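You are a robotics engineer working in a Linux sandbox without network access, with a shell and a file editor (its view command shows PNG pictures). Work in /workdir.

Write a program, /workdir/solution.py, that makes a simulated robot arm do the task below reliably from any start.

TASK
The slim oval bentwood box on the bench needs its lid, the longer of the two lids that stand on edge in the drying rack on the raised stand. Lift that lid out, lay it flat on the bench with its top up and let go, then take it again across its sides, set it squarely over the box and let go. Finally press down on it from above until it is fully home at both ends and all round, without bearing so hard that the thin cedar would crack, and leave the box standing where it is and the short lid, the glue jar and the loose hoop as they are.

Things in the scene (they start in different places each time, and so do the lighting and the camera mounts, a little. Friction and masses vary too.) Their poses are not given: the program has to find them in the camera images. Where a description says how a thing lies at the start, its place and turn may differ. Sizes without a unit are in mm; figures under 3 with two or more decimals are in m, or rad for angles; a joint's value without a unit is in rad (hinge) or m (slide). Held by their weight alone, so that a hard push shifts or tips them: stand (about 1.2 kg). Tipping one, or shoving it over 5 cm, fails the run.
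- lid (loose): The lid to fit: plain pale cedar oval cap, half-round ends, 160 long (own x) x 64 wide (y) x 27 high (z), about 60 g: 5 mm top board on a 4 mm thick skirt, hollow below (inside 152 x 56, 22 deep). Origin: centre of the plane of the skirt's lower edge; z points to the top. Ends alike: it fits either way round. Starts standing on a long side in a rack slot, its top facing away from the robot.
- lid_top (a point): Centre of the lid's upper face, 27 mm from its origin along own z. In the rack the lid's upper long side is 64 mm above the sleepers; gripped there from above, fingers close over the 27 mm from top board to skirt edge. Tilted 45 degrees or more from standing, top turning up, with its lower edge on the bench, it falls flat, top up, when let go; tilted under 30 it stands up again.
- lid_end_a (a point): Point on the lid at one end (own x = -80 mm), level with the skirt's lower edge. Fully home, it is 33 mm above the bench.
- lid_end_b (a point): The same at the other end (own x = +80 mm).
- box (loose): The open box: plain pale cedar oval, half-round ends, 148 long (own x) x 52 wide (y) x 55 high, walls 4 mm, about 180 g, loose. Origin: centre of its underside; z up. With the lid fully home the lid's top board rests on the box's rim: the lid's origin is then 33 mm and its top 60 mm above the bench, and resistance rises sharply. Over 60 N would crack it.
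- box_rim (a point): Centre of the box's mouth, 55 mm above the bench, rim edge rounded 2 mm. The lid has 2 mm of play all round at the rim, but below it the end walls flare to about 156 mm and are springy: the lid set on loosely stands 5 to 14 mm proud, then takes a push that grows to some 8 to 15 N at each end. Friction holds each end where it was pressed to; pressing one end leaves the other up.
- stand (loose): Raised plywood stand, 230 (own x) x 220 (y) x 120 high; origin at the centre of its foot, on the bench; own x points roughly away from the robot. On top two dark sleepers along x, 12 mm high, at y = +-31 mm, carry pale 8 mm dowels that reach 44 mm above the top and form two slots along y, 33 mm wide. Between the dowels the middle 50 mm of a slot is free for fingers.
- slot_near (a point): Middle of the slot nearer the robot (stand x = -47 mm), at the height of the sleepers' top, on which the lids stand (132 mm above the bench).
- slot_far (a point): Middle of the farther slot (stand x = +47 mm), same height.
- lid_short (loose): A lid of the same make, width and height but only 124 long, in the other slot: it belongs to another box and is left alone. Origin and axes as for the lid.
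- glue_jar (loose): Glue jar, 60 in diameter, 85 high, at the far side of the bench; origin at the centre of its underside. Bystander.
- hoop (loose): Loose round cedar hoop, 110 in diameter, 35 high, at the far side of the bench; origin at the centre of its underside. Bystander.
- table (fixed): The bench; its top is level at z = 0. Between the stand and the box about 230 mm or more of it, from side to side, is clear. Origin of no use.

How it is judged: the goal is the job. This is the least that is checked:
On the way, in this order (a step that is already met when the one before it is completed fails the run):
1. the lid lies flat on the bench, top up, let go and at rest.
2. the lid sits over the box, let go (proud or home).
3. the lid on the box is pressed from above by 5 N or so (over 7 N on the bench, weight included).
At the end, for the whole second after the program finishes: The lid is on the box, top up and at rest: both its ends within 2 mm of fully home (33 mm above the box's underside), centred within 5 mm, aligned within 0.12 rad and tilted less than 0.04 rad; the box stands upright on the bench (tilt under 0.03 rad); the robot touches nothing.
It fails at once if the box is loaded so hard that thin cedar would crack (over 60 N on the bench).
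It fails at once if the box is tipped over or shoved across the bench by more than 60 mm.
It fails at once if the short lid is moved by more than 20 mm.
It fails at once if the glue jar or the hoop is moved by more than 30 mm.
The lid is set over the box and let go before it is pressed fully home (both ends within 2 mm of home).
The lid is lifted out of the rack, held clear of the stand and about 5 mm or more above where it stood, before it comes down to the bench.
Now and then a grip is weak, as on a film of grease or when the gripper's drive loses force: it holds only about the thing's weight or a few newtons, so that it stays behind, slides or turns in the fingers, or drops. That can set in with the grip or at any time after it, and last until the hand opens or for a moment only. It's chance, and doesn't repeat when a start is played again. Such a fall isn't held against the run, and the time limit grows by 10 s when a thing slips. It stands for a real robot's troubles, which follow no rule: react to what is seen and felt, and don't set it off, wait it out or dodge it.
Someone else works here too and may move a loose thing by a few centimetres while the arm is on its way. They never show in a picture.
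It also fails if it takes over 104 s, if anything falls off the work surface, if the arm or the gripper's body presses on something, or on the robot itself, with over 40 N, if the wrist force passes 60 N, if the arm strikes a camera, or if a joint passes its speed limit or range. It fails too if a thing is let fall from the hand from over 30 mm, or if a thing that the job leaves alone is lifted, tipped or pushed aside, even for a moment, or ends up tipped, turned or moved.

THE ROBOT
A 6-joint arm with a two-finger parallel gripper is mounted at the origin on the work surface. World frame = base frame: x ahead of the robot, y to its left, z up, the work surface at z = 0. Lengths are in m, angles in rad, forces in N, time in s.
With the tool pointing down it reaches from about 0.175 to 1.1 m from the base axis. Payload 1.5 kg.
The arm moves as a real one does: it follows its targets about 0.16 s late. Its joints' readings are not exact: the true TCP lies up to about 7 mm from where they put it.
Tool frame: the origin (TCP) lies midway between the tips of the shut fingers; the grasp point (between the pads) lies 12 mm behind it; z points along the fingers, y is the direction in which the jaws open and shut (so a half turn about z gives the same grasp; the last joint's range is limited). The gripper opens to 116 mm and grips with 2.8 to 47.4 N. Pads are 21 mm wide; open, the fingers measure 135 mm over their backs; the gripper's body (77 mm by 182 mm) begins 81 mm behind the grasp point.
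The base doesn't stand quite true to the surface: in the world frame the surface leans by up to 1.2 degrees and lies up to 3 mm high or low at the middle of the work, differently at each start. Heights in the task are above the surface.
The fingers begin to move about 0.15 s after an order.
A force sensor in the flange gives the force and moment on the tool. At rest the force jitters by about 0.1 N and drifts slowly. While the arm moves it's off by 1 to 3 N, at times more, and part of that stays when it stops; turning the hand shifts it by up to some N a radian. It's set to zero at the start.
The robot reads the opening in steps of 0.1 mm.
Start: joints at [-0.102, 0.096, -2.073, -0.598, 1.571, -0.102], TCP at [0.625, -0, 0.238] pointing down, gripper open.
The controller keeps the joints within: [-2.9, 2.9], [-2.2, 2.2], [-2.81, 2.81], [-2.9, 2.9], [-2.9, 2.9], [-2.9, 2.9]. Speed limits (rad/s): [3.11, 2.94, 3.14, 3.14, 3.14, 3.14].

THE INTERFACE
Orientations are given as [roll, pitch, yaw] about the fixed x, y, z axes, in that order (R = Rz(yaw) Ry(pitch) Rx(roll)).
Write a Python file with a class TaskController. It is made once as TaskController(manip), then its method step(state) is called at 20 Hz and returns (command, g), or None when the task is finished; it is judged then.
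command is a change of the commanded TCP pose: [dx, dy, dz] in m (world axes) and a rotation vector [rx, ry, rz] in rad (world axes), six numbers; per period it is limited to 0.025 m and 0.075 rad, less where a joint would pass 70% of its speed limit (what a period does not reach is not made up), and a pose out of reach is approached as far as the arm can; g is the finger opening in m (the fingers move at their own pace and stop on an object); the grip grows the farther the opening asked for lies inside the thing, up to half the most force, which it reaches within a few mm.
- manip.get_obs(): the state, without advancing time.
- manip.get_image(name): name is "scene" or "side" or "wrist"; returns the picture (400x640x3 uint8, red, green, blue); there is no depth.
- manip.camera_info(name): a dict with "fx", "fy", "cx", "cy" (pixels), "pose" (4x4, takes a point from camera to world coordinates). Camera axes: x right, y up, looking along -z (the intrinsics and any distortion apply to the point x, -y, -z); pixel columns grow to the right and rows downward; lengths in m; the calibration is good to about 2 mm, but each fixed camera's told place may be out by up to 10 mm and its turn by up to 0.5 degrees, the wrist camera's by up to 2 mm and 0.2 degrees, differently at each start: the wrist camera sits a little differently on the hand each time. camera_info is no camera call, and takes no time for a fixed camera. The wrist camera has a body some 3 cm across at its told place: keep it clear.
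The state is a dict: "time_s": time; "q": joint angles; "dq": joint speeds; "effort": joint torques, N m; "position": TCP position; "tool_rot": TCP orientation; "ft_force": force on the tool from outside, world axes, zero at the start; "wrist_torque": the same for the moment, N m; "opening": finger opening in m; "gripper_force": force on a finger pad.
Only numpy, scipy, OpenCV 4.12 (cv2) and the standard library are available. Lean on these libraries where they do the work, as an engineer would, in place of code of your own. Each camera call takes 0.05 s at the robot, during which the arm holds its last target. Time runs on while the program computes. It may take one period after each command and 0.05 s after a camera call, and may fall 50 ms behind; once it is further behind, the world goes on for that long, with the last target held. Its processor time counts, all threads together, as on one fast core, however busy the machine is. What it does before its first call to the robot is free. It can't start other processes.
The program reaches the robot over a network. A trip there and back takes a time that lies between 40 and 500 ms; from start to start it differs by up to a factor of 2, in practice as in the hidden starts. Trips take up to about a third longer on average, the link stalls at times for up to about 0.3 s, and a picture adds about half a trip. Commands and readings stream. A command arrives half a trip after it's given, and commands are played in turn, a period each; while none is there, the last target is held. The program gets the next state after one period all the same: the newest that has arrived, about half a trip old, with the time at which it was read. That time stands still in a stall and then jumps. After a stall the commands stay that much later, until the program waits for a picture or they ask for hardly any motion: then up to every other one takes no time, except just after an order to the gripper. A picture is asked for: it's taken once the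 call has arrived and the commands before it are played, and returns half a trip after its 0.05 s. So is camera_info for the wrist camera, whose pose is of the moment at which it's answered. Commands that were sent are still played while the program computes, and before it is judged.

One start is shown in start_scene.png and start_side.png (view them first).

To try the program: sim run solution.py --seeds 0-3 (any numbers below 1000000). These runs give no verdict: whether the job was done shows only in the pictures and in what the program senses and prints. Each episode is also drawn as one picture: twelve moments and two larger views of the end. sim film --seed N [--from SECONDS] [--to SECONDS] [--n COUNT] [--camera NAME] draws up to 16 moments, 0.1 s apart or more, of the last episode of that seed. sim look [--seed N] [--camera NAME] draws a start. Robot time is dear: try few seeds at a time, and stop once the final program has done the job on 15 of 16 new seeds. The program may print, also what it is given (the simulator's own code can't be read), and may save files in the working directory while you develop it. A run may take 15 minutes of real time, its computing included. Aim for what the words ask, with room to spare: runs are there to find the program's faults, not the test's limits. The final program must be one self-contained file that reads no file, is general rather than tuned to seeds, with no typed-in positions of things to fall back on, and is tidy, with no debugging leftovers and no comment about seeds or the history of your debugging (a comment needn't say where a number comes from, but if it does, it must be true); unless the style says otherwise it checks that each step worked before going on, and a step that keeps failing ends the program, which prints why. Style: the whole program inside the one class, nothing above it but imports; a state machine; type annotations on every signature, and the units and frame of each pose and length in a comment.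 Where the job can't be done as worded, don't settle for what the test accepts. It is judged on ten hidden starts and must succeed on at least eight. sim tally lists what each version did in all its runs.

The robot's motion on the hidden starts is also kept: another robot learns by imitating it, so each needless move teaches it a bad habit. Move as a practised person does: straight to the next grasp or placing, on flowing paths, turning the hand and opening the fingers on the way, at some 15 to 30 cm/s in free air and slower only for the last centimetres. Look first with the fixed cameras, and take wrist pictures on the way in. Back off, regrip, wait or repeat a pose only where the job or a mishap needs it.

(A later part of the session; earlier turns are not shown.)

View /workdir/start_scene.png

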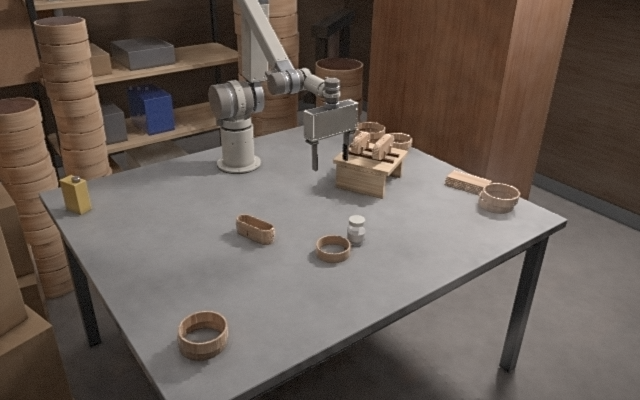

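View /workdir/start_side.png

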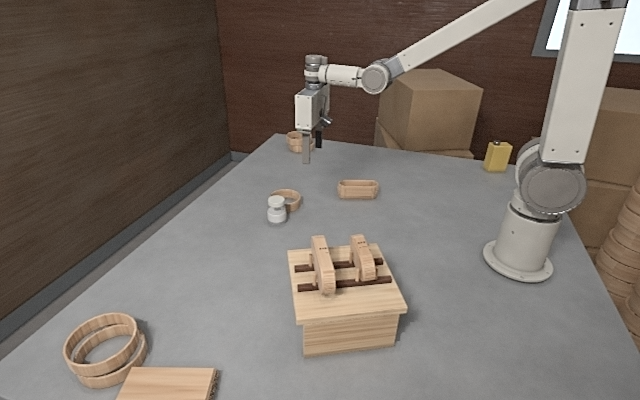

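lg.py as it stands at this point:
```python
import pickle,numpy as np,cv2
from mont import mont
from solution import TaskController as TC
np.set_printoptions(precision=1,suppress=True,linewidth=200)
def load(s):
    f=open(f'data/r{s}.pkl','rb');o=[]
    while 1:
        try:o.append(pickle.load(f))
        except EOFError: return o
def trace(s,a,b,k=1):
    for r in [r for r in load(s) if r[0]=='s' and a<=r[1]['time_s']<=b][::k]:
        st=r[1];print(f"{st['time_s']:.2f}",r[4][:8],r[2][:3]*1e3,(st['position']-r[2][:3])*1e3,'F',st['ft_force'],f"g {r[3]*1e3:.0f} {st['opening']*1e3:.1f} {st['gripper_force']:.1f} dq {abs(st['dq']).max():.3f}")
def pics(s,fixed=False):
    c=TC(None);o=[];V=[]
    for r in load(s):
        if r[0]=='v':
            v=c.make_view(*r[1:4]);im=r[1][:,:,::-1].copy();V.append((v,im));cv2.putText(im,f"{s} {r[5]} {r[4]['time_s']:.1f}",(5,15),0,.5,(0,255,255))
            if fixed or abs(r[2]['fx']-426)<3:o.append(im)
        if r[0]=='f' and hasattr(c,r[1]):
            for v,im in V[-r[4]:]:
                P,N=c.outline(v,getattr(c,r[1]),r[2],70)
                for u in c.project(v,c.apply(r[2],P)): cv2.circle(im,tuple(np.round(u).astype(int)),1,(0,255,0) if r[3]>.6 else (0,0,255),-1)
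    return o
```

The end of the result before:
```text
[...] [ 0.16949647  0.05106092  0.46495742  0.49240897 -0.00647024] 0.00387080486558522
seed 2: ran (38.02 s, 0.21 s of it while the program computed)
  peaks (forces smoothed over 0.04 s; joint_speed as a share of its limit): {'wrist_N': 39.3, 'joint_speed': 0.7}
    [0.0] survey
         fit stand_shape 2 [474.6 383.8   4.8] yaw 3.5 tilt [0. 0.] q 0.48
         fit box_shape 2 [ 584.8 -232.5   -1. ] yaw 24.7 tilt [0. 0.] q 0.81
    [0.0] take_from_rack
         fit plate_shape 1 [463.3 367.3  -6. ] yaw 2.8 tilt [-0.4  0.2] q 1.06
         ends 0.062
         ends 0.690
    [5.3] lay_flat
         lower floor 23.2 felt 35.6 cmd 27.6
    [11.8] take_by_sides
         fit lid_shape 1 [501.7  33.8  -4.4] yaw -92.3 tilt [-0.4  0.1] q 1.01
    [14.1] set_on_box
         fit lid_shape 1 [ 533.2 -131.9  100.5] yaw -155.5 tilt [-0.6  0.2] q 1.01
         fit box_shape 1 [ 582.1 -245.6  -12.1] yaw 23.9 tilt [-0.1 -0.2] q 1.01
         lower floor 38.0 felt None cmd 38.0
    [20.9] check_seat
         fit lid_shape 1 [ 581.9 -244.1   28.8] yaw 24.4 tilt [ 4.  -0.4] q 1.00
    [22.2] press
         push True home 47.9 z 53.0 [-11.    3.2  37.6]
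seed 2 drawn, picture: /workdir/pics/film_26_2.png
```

```bash
cd /workdir; python3 -c "
from lg import *
mont(pics(2),2,'a.png');trace(2,2,12,3);trace(2,12,40,4)"
```

View /workdir/a.png

View /workdir/pics/film_26_2.png

```text
2.00 take_fro [525.5 253.5 259. ] [ 42.7 -93.6  -1.4] F [-1.9 -0.3 -0.5] g 116 116.0 0.0 dq 1.383
2.12 take_fro [511.3 289.8 262.1] [ 45.  -99.4  -2. ] F [-1.  -1.2 -0.3] g 116 116.0 0.0 dq 1.389
2.30 take_fro [497.2 326.  265.1] [ 40.9 -93.5  -3.7] F [-0.5 -1.7  0.3] g 116 116.0 0.0 dq 1.393
2.45 take_fro [483.6 360.7 268.1] [ 37.3 -93.   -6.3] F [-1.9 -1.5 -0.8] g 116 116.0 0.0 dq 1.392
2.60 take_fro [475.8 380.8 269.7] [ 31.4 -76.6  -1.8] F [-1.4 -2.   0.7] g 116 116.0 0.0 dq 1.390
2.75 take_fro [474.6 383.8 270. ] [ 18.8 -43.8   1.5] F [-2.   0.1 -1. ] g 116 116.0 0.0 dq 1.267
2.89 take_fro [474.6 383.8 270. ] [  8.  -16.5   3.7] F [-3.5 -0.3 -0.8] g 116 116.0 0.0 dq 0.774
3.50 take_fro [479.5 381.8 262.6] [-4.1  1.4  8.5] F [-1.7 -1.9  0.6] g 62 116.0 0.0 dq 0.008
3.66 take_fro [495.3 375.4 238.7] [-20.    8.1  32.2] F [-1.8 -1.8  0.6] g 62 116.0 0.0 dq 0.009
3.83 take_fro [508.6 370.1 214.2] [-32.2  14.   52. ] F [-3.4 -0.7  1. ] g 62 107.0 0.0 dq 0.205
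3.97 take_fro [511.4 368.9 199.6] [-22.   13.3  53. ] F [-2.3 -0.9  0.3] g 62 88.9 0.0 dq 0.342
4.12 take_fro [511.4 368.9 187.6] [-6.   7.4 41.1] F [-2.9 -1.8  0.8] g 62 69.3 0.0 dq 0.316
4.27 take_fro [511.4 368.9 176.4] [ 0.3  3.2 32.3] F [-1.1 -1.3 -0.5] g 62 62.3 0.0 dq 0.220
4.42 take_fro [511.4 368.9 170.4] [ 0.7  1.4 25.7] F [-2.6 -1.3  0.7] g 62 62.0 0.0 dq 0.196
4.58 take_fro [511.4 368.9 169.7] [ 0.5  0.7 13.7] F [-2.2 -0.3  0.9] g 62 62.0 0.0 dq 0.164
4.72 take_fro [511.4 368.9 169.7] [0.1 0.  4.2] F [-1.6 -1.3  0. ] g 15 62.0 0.0 dq 0.086
4.88 take_fro [511.4 368.9 169.7] [ 0.3 -0.1  1.2] F [-1.7 -1.5  0.1] g 15 62.0 0.0 dq 0.024
5.02 take_fro [511.4 368.9 169.7] [0.7 0.  1.3] F [-2.1 -0.8 -0.1] g 15 61.1 0.0 dq 0.003
5.17 take_fro [511.4 368.9 169.7] [0.7 0.1 1.3] F [-2.  -1.3 -0. ] g 15 44.6 0.0 dq 0.002
5.31 lay_flat [511.4 368.9 170.1] [0.7 0.1 0.9] F [-2.  -0.8  0.1] g 15 26.5 23.6 dq 0.037
5.47 lay_flat [511.4 368.9 177.4] [ 0.7  0.  -6.5] F [-2.2 -1.1 -0. ] g 15 26.3 23.7 dq 0.002
5.59 lay_flat [511.4 368.9 194.4] [  0.7   0.1 -23.5] F [-3.3 -1.6  4.3] g 15 26.3 23.7 dq 0.002
5.76 lay_flat [511.4 368.3 221. ] [  0.6   0.7 -50. ] F [-1.7 -0.9  0.7] g 15 26.3 23.7 dq 0.092
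5.91 lay_flat [511.1 354.4 244.2] [ -3.2  12.1 -67. ] F [-0.4 -1.2 -2.1] g 15 26.3 23.7 dq 0.283
6.08 lay_flat [510.3 320.8 249.7] [ -1.4  46.3 -45.6] F [-3.2 -0.6 -0.2] g 15 26.3 23.7 dq 0.350
6.22 lay_flat [509.5 281.8 249.7] [  1.7  80.6 -18.6] F [-2.1 -0.8 -1.6] g 15 26.3 23.7 dq 0.357
6.38 lay_flat [508.6 242.8 249.7] [ 6.1 96.8  2.5] F [-2.4  0.8 -0. ] g 15 26.3 23.7 dq 0.501
6.53 lay_flat [507.7 203.8 249.7] [ 4.8 98.8  3.3] F [-1.7 -1.6 -1.6] g 15 26.3 23.7 dq 0.688
6.67 lay_flat [506.9 165.1 248.5] [  4.4 100.7   3.9] F [-3.4 -1.6 -1.9] g 15 26.3 23.7 dq 0.755
6.83 lay_flat [506.1 128.4 239.2] [ 4.5 96.2 13.2] F [-1.6 -0.7 -0.1] g 15 26.3 23.7 dq 0.814
6.97 lay_flat [505.3  93.8 221.9] [ 5.  92.1 30.4] F [-3.3 -1.6 -1.2] g 15 26.3 23.7 dq 0.994
7.11 lay_flat [504.6  59.4 203.5] [ 6.6 92.6 47.8] F [-2.2 -0.4  0.1] g 15 26.3 23.7 dq 1.481
7.25 lay_flat [504.   33.2 180.2] [ 7.9 85.1 62.3] F [-3.6 -1.4  0.2] g 15 26.3 23.7 dq 1.999
7.39 lay_flat [503.8  25.2 146. ] [ 7.1 62.4 78.9] F [-3.5 -0.8 -1.9] g 15 26.3 23.7 dq 2.160
7.54 lay_flat [503.8  25.2 107.1] [ 6.8 33.3 99.1] F [-3.4 -1.1 -1.1] g 15 26.3 23.7 dq 2.113
7.70 lay_flat [503.8  25.2  75.2] [ 1.9 12.2 98. ] F [-2.9 -1.2 -2. ] g 15 26.3 23.7 dq 1.425
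7.86 lay_flat [503.8  25.2  57.5] [ 0.8  6.8 77.2] F [-4.3 -2.1 -1.1] g 15 26.3 23.7 dq 1.127
8.02 lay_flat [503.8  25.2  47.4] [ 1.1  6.8 50.1] F [-2.8 -1.3 -1.2] g 15 26.3 23.7 dq 0.801
8.17 lay_flat [503.8  25.2  43.3] [ 0.8  6.9 29.2] F [-2.5 -2.  -2.1] g 15 26.3 23.7 dq 0.460
8.31 lay_flat [503.8  25.2  43.2] [ 0.8  6.9 15.9] F [-2.9 -0.6 -2.5] g 15 26.3 23.7 dq 0.261
8.46 lay_flat [503.8  25.2  42.6] [1.3 7.  9.1] F [-1.5 -1.3 -1.9] g 15 26.3 23.7 dq 0.130
8.62 lay_flat [503.8  25.2  40.8] [1.4 7.1 8. ] F [-3.3 -1.8 -1.8] g 15 26.3 23.7 dq 0.026
8.76 lay_flat [503.8  25.2  39. ] [1.4 7.1 9.6] F [-3.  -1.5 -1.7] g 15 26.3 23.7 dq 0.016
8.92 lay_flat [503.8  25.2  37.2] [1.4 7.1 9.8] F [-2.5 -1.7 -1.6] g 15 26.3 23.7 dq 0.046
9.06 lay_flat [503.8  25.2  35.4] [1.3 7.2 9.5] F [-2.8 -1.2 -1.1] g 15 26.3 23.7 dq 0.044
9.20 lay_flat [503.8  25.2  33.6] [1.3 7.1 9.5] F [-3.1 -1.3 -1.7] g 15 26.3 23.7 dq 0.041
9.37 lay_flat [503.8  25.2  31.8] [1.3 7.2 9.3] F [-3.1 -0.9 -1.4] g 15 26.3 23.7 dq 0.037
9.50 lay_flat [503.8  25.2  30. ] [1.3 7.2 9.5] F [-2.9 -1.5 -1.3] g 15 26.3 23.7 dq 0.037
9.62 lay_flat [503.8  25.2  28.8] [1.3 7.2 9.3] F [-3.4 -1.2 -1.1] g 15 26.3 23.7 dq 0.040
9.81 lay_flat [503.8  25.2  27.6] [1.3 7.1 8.3] F [-3.3 -1.1 -0.8] g 15 26.3 23.7 dq 0.035
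9.95 lay_flat [503.8  25.2  27.6] [1.4 7.1 7.7] F [-3.6 -1.4  1.8] g 62 26.3 23.7 dq 0.026
10.12 lay_flat [503.8  25.2  27.6] [1.7 7.1 7.2] F [-3.5 -2.4  5.7] g 62 26.5 23.7 dq 0.026
10.26 lay_flat [503.8  25.2  27.6] [1.7 7.1 6.6] F [-3.  -1.7 -0.6] g 62 29.2 0.0 dq 0.017
10.40 lay_flat [501.6  25.3  29.3] [3.6 7.  4.2] F [-3.  -1.3 -1.2] g 62 45.9 0.1 dq 0.005
10.57 lay_flat [494.5  25.7  35.1] [10.6  6.7 -2.5] F [-2.9 -1.5 -1.5] g 62 61.1 0.1 dq 0.006
10.71 lay_flat [485.3  26.3  42.6] [ 19.8   6.1 -10.1] F [-2.6 -1.4 -1.6] g 62 62.0 0.1 dq 0.003
10.86 lay_flat [479.8  26.6  48.2] [ 23.    6.  -15.9] F [-2.8 -1.3 -1.5] g 62 62.0 0.1 dq 0.112
11.03 lay_flat [481.6  26.5  50. ] [10.3  7.  -9.9] F [-3.2 -1.5 -0.8] g 62 62.0 0.1 dq 0.206
11.15 lay_flat [486.2  26.2  50.4] [-1.4  7.7 -2.5] F [-3.5 -0.4 -1.3] g 62 62.0 0.0 dq 0.357
11.32 lay_flat [490.7  25.9  50.8] [-9.4  8.2 -1.9] F [-3.8 -1.9 -1.6] g 62 62.0 0.0 dq 1.747
11.47 lay_flat [495.   25.7  51.2] [-9.9  8.   1.5] F [-2.9 -1.6 -0.5] g 62 62.0 0.0 dq 2.111
11.62 lay_flat [497.3  25.6  51.4] [-10.8   7.6   1.6] F [-2.2 -0.6 -1. ] g 62 62.0 0.0 dq 2.186
11.77 take_by_ [497.5  25.6  51.4] [-10.2   7.1  -0.4] F [-3.1 -0.8  0.3] g 100 62.0 0.0 dq 2.174
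11.91 take_by_ [497.5  25.6  51.4] [-4.7  6.4  2.2] F [-2.2 -1.2  0.2] g 100 62.0 0.0 dq 1.402
12.51 take_by_ [498.1  26.7  49.6] [-1.2  6.2  5. ] F [-2.6 -1.6 -0.2] g 100 99.5 0.0 dq 0.012
12.71 take_by_ [501.   32.4  35.7] [-3.6  0.7 19.1] F [-2.8 -1.8 -0. ] g 100 99.9 0.0 dq 0.004
12.92 take_by_ [501.7  33.7  19. ] [-3.   1.9 31.9] F [-3.4 -1.6  0.5] g 100 100.0 0.0 dq 0.204
13.10 take_by_ [501.7  33.7   6.1] [-0.9  6.2 31.3] F [-2.3 -1.1  0.6] g 100 100.0 0.0 dq 0.278
13.32 take_by_ [501.7  33.7   3.6] [-0.5  7.5 16.4] F [-2.2 -0.7  0.1] g 100 100.0 0.0 dq 0.260
13.50 take_by_ [501.7  33.7   3.6] [-0.6  7.4  5.5] F [-2.8 -1.   0.1] g 52 100.0 0.0 dq 0.120
13.71 take_by_ [501.7  33.7   3.6] [0.  7.4 3.4] F [-2.6 -1.  -0.2] g 52 100.0 0.0 dq 0.016
13.91 take_by_ [501.7  33.7   3.6] [0.3 7.4 3.6] F [-2.2 -1.  -0.6] g 52 83.7 0.0 dq 0.002
14.10 set_on_b [501.7  33.7   6.5] [0.3 7.4 0.7] F [-1.8 -1.1 -0.5] g 52 64.9 23.4 dq 0.003
14.29 set_on_b [501.7  33.7  33.6] [  0.4   7.4 -26.4] F [-2.9 -1.1  2.3] g 52 64.9 23.6 dq 0.009
14.51 set_on_b [502.8  28.7  69.4] [ -1.1  12.5 -59.9] F [-2.6 -1.3 -2.4] g 52 64.9 23.4 dq 0.291
14.72 set_on_b [509.8  -1.6  84.8] [ -3.3  42.5 -43.9] F [-1.7 -0.5 -1.4] g 52 64.9 23.4 dq 0.619
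14.90 set_on_b [519.1 -42.   91.8] [-10.9  79.1 -18.7] F [-2.8 -0.2 -0.7] g 52 64.9 23.4 dq 0.433
15.11 set_on_b [528.4 -82.3  98.9] [-18.5  90.  -12.3] F [-5.  -0.1 -0.3] g 52 64.9 23.4 dq 0.880
15.30 set_on_b [ 537.2 -120.6  105.7] [-18.4  90.4 -12.3] F [-3.8  0.3 -0.2] g 52 64.9 23.4 dq 0.964
15.51 set_on_b [ 541.  -136.8  108.5] [-12.   64.5  -7. ] F [-4.7  1.3 -0.5] g 52 64.9 23.4 dq 0.983
15.71 set_on_b [ 541.  -137.1  108.6] [-2.  28.2  2.6] F [-3.4  0.2 -0.2] g 52 64.9 23.4 dq 0.664
16.43 set_on_b [ 543.9 -143.3  107. ] [-2.8 13.9  4.8] F [-2.9  1.1 -0.8] g 52 64.9 23.4 dq 0.003
16.62 set_on_b [ 557.5 -172.5   99.7] [-16.2  42.4  11.9] F [-3.7  1.6 -1. ] g 52 64.9 23.4 dq 0.022
16.79 set_on_b [ 573.9 -207.8   90.9] [-29.6  69.5  18.2] F [-4.1  1.  -0.9] g 52 64.9 23.4 dq 0.169
17.02 set_on_b [ 587.2 -236.5   81.4] [-27.8  66.   19.5] F [-2.5  0.6 -1. ] g 52 64.9 23.4 dq 0.266
17.19 set_on_b [ 590.  -242.4   70. ] [-21.9  52.8  26.1] F [-4.5  1.4 -0.8] g 52 64.9 23.4 dq 0.200
17.40 set_on_b [ 590.  -242.4   62.8] [-6.4 22.  25.6] F [-3.6  0.8 -1. ] g 52 64.9 23.4 dq 0.257
17.62 set_on_b [ 590.  -242.4   62.2] [-0.3  7.9 13.5] F [-3.1  0.1 -0.2] g 52 64.9 23.4 dq 0.130
17.82 set_on_b [ 590.  -242.4   62.2] [-0.4  7.8  5.1] F [-3.6  0.7 -0.6] g 52 64.9 23.4 dq 0.057
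18.02 set_on_b [ 590.  -242.4   62.2] [-0.2  7.7  3.3] F [-3.8  0.4 -0.3] g 52 64.9 23.4 dq 0.009
18.22 set_on_b [ 590.  -242.4   62.2] [-0.   7.6  3.4] F [-3.6  1.  -0.2] g 52 64.9 23.4 dq 0.003
18.42 set_on_b [ 590.  -242.4   62.2] [-0.1  7.6  3.4] F [-3.8  0.5 -0.1] g 52 64.9 23.4 dq 0.006
18.61 set_on_b [ 590.  -242.4   62.2] [0.4 7.4 3.3] F [-3.9  0.9 -0.5] g 52 64.9 23.4 dq 0.002
18.81 set_on_b [ 590.  -242.4   62.2] [0.4 7.4 3.3] F [-3.7  0.8 -0.4] g 52 64.9 23.4 dq 0.003
18.97 set_on_b [ 590.  -242.4   62.2] [0.4 7.4 3.2] F [-3.6  1.2 -0.5] g 52 64.9 23.4 dq 0.003
19.22 set_on_b [ 589.6 -249.8   60.2] [ 0.7 14.9  5.2] F [-3.7  0.9 -0.7] g 52 64.9 23.4 dq 0.001
19.43 set_on_b [ 589.6 -249.8   56.2] [ 0.4 11.5  9.3] F [-3.6  0.9 -1.6] g 52 64.9 23.4 dq 0.071
19.62 set_on_b [ 589.6 -249.8   52.2] [ 0.2  6.8 11.2] F [-4.4  0.8 -0.9] g 52 64.9 23.4 dq 0.047
19.79 set_on_b [ 589.6 -249.8   48.2] [ 0.1  6.9 11.8] F [-3.5  1.1 -0.3] g 52 64.9 23.4 dq 0.047
20.02 set_on_b [ 589.6 -249.8   44.2] [ 0.3  6.8 11.6] F [-4.6  1.4  2.8] g 52 64.9 23.6 dq 0.062
20.22 set_on_b [ 589.6 -249.8   40.2] [ 0.4  6.9 11.9] F [-3.7  2.1  2.7] g 52 64.7 23.6 dq 0.046
20.43 set_on_b [ 589.6 -249.8   38. ] [-0.   7.1  9.3] F [-3.8  0.8  2.9] g 95 64.6 23.5 dq 0.047
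20.60 set_on_b [ 589.6 -249.8   38. ] [-0.3  7.2  5.6] F [-2.9  1.2  2. ] g 95 64.6 23.5 dq 0.059
20.82 set_on_b [ 589.6 -249.8   38. ] [-0.4  7.3  3. ] F [-4.   0.9 -0.4] g 95 67.5 0.0 dq 0.007
21.02 check_se [ 588.3 -249.    47.6] [ 0.8  6.5 -6.8] F [-3.5  1.  -0.1] g 95 91.8 0.0 dq 0.002
21.22 check_se [ 584.6 -246.9   74.7] [  4.6   4.3 -33.9] F [-3.5  1.3 -0.1] g 95 95.0 0.0 dq 0.003
21.42 check_se [ 582.2 -245.6   91.7] [  7.1   2.7 -42.3] F [-3.3  1.5 -1.5] g 95 95.0 0.0 dq 0.257
21.62 check_se [ 582.1 -245.5   92.9] [  6.8   2.9 -13.2] F [-3.9  0.8 -0.3] g 95 95.0 0.0 dq 0.326
22.27 press [ 582.1 -245.5   92.9] [-0.   7.4  2.6] F [-3.2  0.2  0.2] g 0 95.0 0.0 dq 0.002
22.47 press [ 582.1 -245.5   92.9] [-0.1  7.5  2.5] F [-3.   0.1 -0.7] g 0 95.0 0.0 dq 0.004
22.68 press [ 581.7 -245.4   87.8] [0.4 7.2 8.5] F [-3.6  0.2 -0.3] g 0 80.8 0.0 dq 0.003
22.88 press [ 580.8 -245.    73. ] [ 1.3  6.9 23.2] F [-3.3 -0.1 -0.5] g 0 54.9 0.0 dq 0.003
23.08 press [ 580.1 -244.7   62.8] [ 2.1  6.6 29.8] F [-3.5  0.8  0.4] g 0 28.6 0.0 dq 0.171
23.29 press [ 580.1 -244.7   61.8] [ 0.2  7.5 12.8] F [-4.3  0.7  0.5] g 0 2.9 0.0 dq 0.164
23.48 press [ 580.1 -244.7   61.8] [-0.5  7.9  3.5] F [-3.7  0.   0.2] g 0 0.5 0.0 dq 0.050
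23.68 press [ 580.1 -244.7   61.8] [0.1 7.6 3.3] F [-3.7  0.6  0.5] g 0 0.5 0.0 dq 0.006
23.87 press [ 580.1 -244.7   61.8] [0.2 7.5 3.4] F [-3.9  0.4  0.6] g 0 0.5 0.0 dq 0.003
24.08 press [ 580.1 -244.7   61.8] [0.1 7.6 3.4] F [-3.9  0.6  0.8] g 0 0.5 0.0 dq 0.002
24.24 press [ 580.1 -244.7   61.8] [0.2 7.6 3.4] F [-3.9  0.7  0.6] g 0 0.5 0.0 dq 0.002
24.48 press [ 580.1 -244.7   61.8] [0.2 7.6 3.4] F [-4.1  0.6  0.7] g 0 0.5 0.0 dq 0.003
24.68 press [ 580.1 -244.7   61.8] [0.  7.6 3. ] F [-3.7  0.1  0.7] g 0 0.5 0.0 dq 0.005
24.88 press [ 580.1 -244.7   60.8] [-0.   7.6  3.8] F [-3.9  0.5  0.6] g 0 0.5 0.0 dq 0.002
25.06 press [ 580.1 -244.7   60.6] [-0.   7.7  4. ] F [-3.8  0.1  0.6] g 0 0.5 0.0 dq 0.004
25.27 press [ 580.1 -244.7   60.1] [0.1 7.7 3.8] F [-3.8  0.3 -0.2] g 0 0.5 0.0 dq 0.010
25.48 press [ 580.1 -244.7   59.4] [0.1 7.7 4.2] F [-4.   0.5 -0.3] g 0 0.5 0.0 dq 0.002
25.69 press [ 580.1 -244.7   59.1] [0.2 7.7 4.2] F [-3.8  0.1  0.1] g 0 0.5 0.0 dq 0.015
25.88 press [ 580.1 -244.7   58.2] [0.1 7.7 4.3] F [-3.6  0.3  0.1] g 0 0.5 0.0 dq 0.003
26.07 press [ 580.1 -244.7   58.1] [0.2 7.6 4.2] F [-3.2  0.6  0.2] g 0 0.5 0.0 dq 0.007
26.28 press [ 580.1 -244.7   57.2] [0.1 7.7 4.2] F [-3.7  0.4 -0.3] g 0 0.5 0.0 dq 0.006
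26.37 press [ 580.1 -244.7   56.9] [0.1 7.7 4.3] F [-3.8  0.1 -0.5] g 0 0.5 0.0 dq 0.003
26.68 press [ 580.1 -244.7   56.7] [0.1 7.7 3.7] F [-4.2 -0.5  0.1] g 0 0.5 0.0 dq 0.005
26.88 press [ 580.1 -244.7   55.7] [0.1 7.7 4.4] F [-4.2 -0.7  0.4] g 0 0.5 0.0 dq 0.004
27.07 press [ 580.1 -244.7   55.7] [0.2 7.6 4.2] F [-4.3 -0.4  0. ] g 0 0.5 0.0 dq 0.009
27.27 press [ 580.1 -244.7   54.8] [0.2 7.6 4.3] F [-4.6  0.4  2. ] g 0 0.5 1.0 dq 0.007
27.47 press [ 580.1 -244.7   54.6] [0.3 7.6 4.5] F [-4.7  0.3  2.7] g 0 0.5 1.2 dq 0.009
27.68 press [ 580.1 -244.7   53.9] [0.4 7.6 4.4] F [-3.3  1.5  3.9] g 0 0.5 1.7 dq 0.009
27.89 press [ 580.1 -244.7   53.5] [0.3 7.6 4.4] F [-3.1  1.3  4.4] g 0 0.5 1.8 dq 0.004
28.07 press [ 580.1 -244.7   53. ] [0.3 7.7 4.2] F [-3.1  1.8  4.3] g 0 0.5 2.0 dq 0.011
28.28 press [ 580.1 -244.7   52.4] [0.3 7.6 4.4] F [-3.1  1.9  5. ] g 0 0.5 2.4 dq 0.004
28.48 press [ 580.1 -244.7   52.4] [0.3 7.4 4. ] F [-2.5  2.3  5.4] g 0 0.5 2.5 dq 0.015
28.69 press [ 580.1 -244.7   51.6] [0.1 7.1 4.2] F [-2.2  1.8  6. ] g 0 0.5 2.9 dq 0.003
28.89 press [ 580.1 -244.7   51.3] [0.1 7.1 4.3] F [-2.1  1.9  6. ] g 0 0.5 2.9 dq 0.020
29.07 press [ 580.1 -244.7   50.8] [0.3 7.  4.4] F [-2.2  1.8  6.9] g 0 0.5 3.3 dq 0.008
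29.29 press [ 580.1 -244.7   50.3] [0.3 7.  4.6] F [-2.5  1.9  7.4] g 0 0.5 3.5 dq 0.005
29.48 press [ 580.1 -244.7   50. ] [0.5 6.9 4.6] F [-2.5  1.6  8.5] g 0 0.5 3.9 dq 0.010
29.68 press [ 580.1 -244.7   49.4] [0.5 6.9 4.9] F [-2.6  2.   8.5] g 0 0.5 4.2 dq 0.003
29.88 press [ 580.1 -244.7   49.2] [0.7 6.8 4.9] F [-2.9  1.9  9.8] g 0 0.5 4.7 dq 0.011
30.08 press [ 580.1 -244.7   48.5] [0.8 6.7 5.3] F [-3.3  2.3 11.2] g 0 0.5 5.4 dq 0.002
30.28 press [ 580.1 -244.7   48.5] [0.9 6.7 5.2] F [-3.1  2.9 12.3] g 0 0.5 6.0 dq 0.008
30.48 press [ 580.1 -244.7   48. ] [1.2 6.6 5.6] F [-4.2  3.3 15.5] g 0 0.5 7.6 dq 0.004
30.63 press [ 580.1 -244.7   47.7] [1.2 6.5 5.8] F [-5.   3.5 15.7] g 0 0.5 7.8 dq 0.001
30.88 press [ 580.1 -244.7   47.7] [1.5 6.4 5.7] F [-5.1  3.2 18.7] g 0 0.5 9.4 dq 0.010
31.09 press [ 580.1 -244.7   47.3] [1.6 6.3 6.1] F [-5.6  2.7 19.3] g 0 0.5 9.6 dq 0.003
31.29 press [ 580.1 -244.7   47. ] [1.6 6.3 6.3] F [-6.   2.6 20. ] g 0 0.5 9.8 dq 0.005
31.48 press [ 580.1 -244.7   46.9] [1.8 6.2 6.4] F [-6.7  2.7 22.1] g 0 0.5 11.0 dq 0.009
31.68 press [ 580.1 -244.7   46.5] [1.9 6.  6.7] F [-6.8  2.3 22.7] g 0 0.5 11.4 dq 0.002
31.88 press [ 580.1 -244.7   46.5] [2.  6.  6.8] F [-7.5  2.5 24.1] g 0 0.5 12.1 dq 0.011
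32.08 press [ 580.1 -244.7   46.1] [2.1 5.8 7.1] F [-7.6  2.4 25. ] g 0 0.5 12.6 dq 0.001
32.28 press [ 580.1 -244.7   46. ] [2.2 5.8 7.2] F [-8.   2.4 25.9] g 0 0.5 13.0 dq 0.006
32.48 press [ 580.1 -244.7   45.8] [2.3 5.7 7.3] F [-9.7  2.6 28.6] g 0 0.5 14.3 dq 0.005
32.68 press [ 580.1 -244.7   45.6] [2.3 5.6 7.5] F [-9.4  2.4 28. ] g 0 0.5 14.1 dq 0.002
32.87 press [ 580.1 -244.7   45.5] [2.3 5.6 7.6] F [-9.9  2.7 27.6] g 0 0.5 13.9 dq 0.002
33.07 press [ 580.1 -244.7   45.3] [2.6 5.5 7.7] F [-10.1   2.9  31.2] g 0 0.5 15.5 dq 0.001
33.28 press [ 580.1 -244.7   45.3] [2.6 5.5 7.8] F [-10.5   3.1  31.5] g 0 0.5 15.8 dq 0.006
33.48 press [ 580.1 -244.7   45.1] [2.7 5.5 7.9] F [-10.4   3.   32.6] g 0 0.5 16.3 dq 0.002
33.69 press [ 580.1 -244.7   45. ] [2.8 5.4 8. ] F [-11.5   3.4  33.7] g 0 0.5 16.9 dq 0.001
33.87 press [ 580.1 -244.7   44.9] [2.9 5.4 8.2] F [-10.6   3.2  33.7] g 0 0.5 16.8 dq 0.003
34.09 press [ 580.1 -244.7   44.7] [2.9 5.3 8.3] F [-10.8   3.   34.3] g 0 0.5 17.2 dq 0.002
34.28 press [ 580.1 -244.7   44.7] [3.  5.3 8.3] F [-11.6   3.6  36. ] g 0 0.5 17.9 dq 0.002
34.47 press [ 580.1 -244.7   44.6] [3.  5.3 8.4] F [-11.6   3.7  36.3] g 0 0.5 18.2 dq 0.003
34.69 press [ 580.1 -244.7   44.6] [3.1 5.3 8.4] F [-11.6   3.6  36.1] g 0 0.5 18.2 dq 0.002
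34.88 press [ 580.1 -244.7   44.5] [3.1 5.3 8.5] F [-11.9   3.6  36.1] g 0 0.5 18.2 dq 0.001
35.08 press [ 580.1 -244.7   44.4] [3.  5.3 8.6] F [-11.6   3.3  36.1] g 0 0.5 18.2 dq 0.003
35.28 press [ 580.1 -244.7   44.3] [3.  5.3 8.6] F [-11.6   3.3  36.3] g 0 0.5 18.2 dq 0.003
35.49 press [ 580.1 -244.7   44.2] [3.1 5.3 8.8] F [-11.5   3.4  36.3] g 0 0.5 18.2 dq 0.002
35.67 press [ 580.1 -244.7   45.4] [3.3 5.1 7.6] F [-10.6   3.1  37.8] g 0 0.5 19.1 dq 0.006
35.88 press [ 580.5 -244.6   56.2] [ 3.   4.9 -3.2] F [-10.8   3.4  38.3] g 0 0.5 19.3 dq 0.003
36.08 press [ 581.2 -244.3   72.2] [  2.3   4.7 -19.1] F [-6.6  1.  27.4] g 0 0.5 14.0 dq 0.026
36.27 press [ 581.7 -244.1   86.4] [ -2.8   6.9 -30.8] F [-4.3  1.7 -1.2] g 0 0.5 0.0 dq 0.186
36.47 press [ 581.9 -244.1   90.8] [ -2.9   6.8 -19.1] F [-4.   0.2 -0.5] g 0 0.5 0.0 dq 0.205
```

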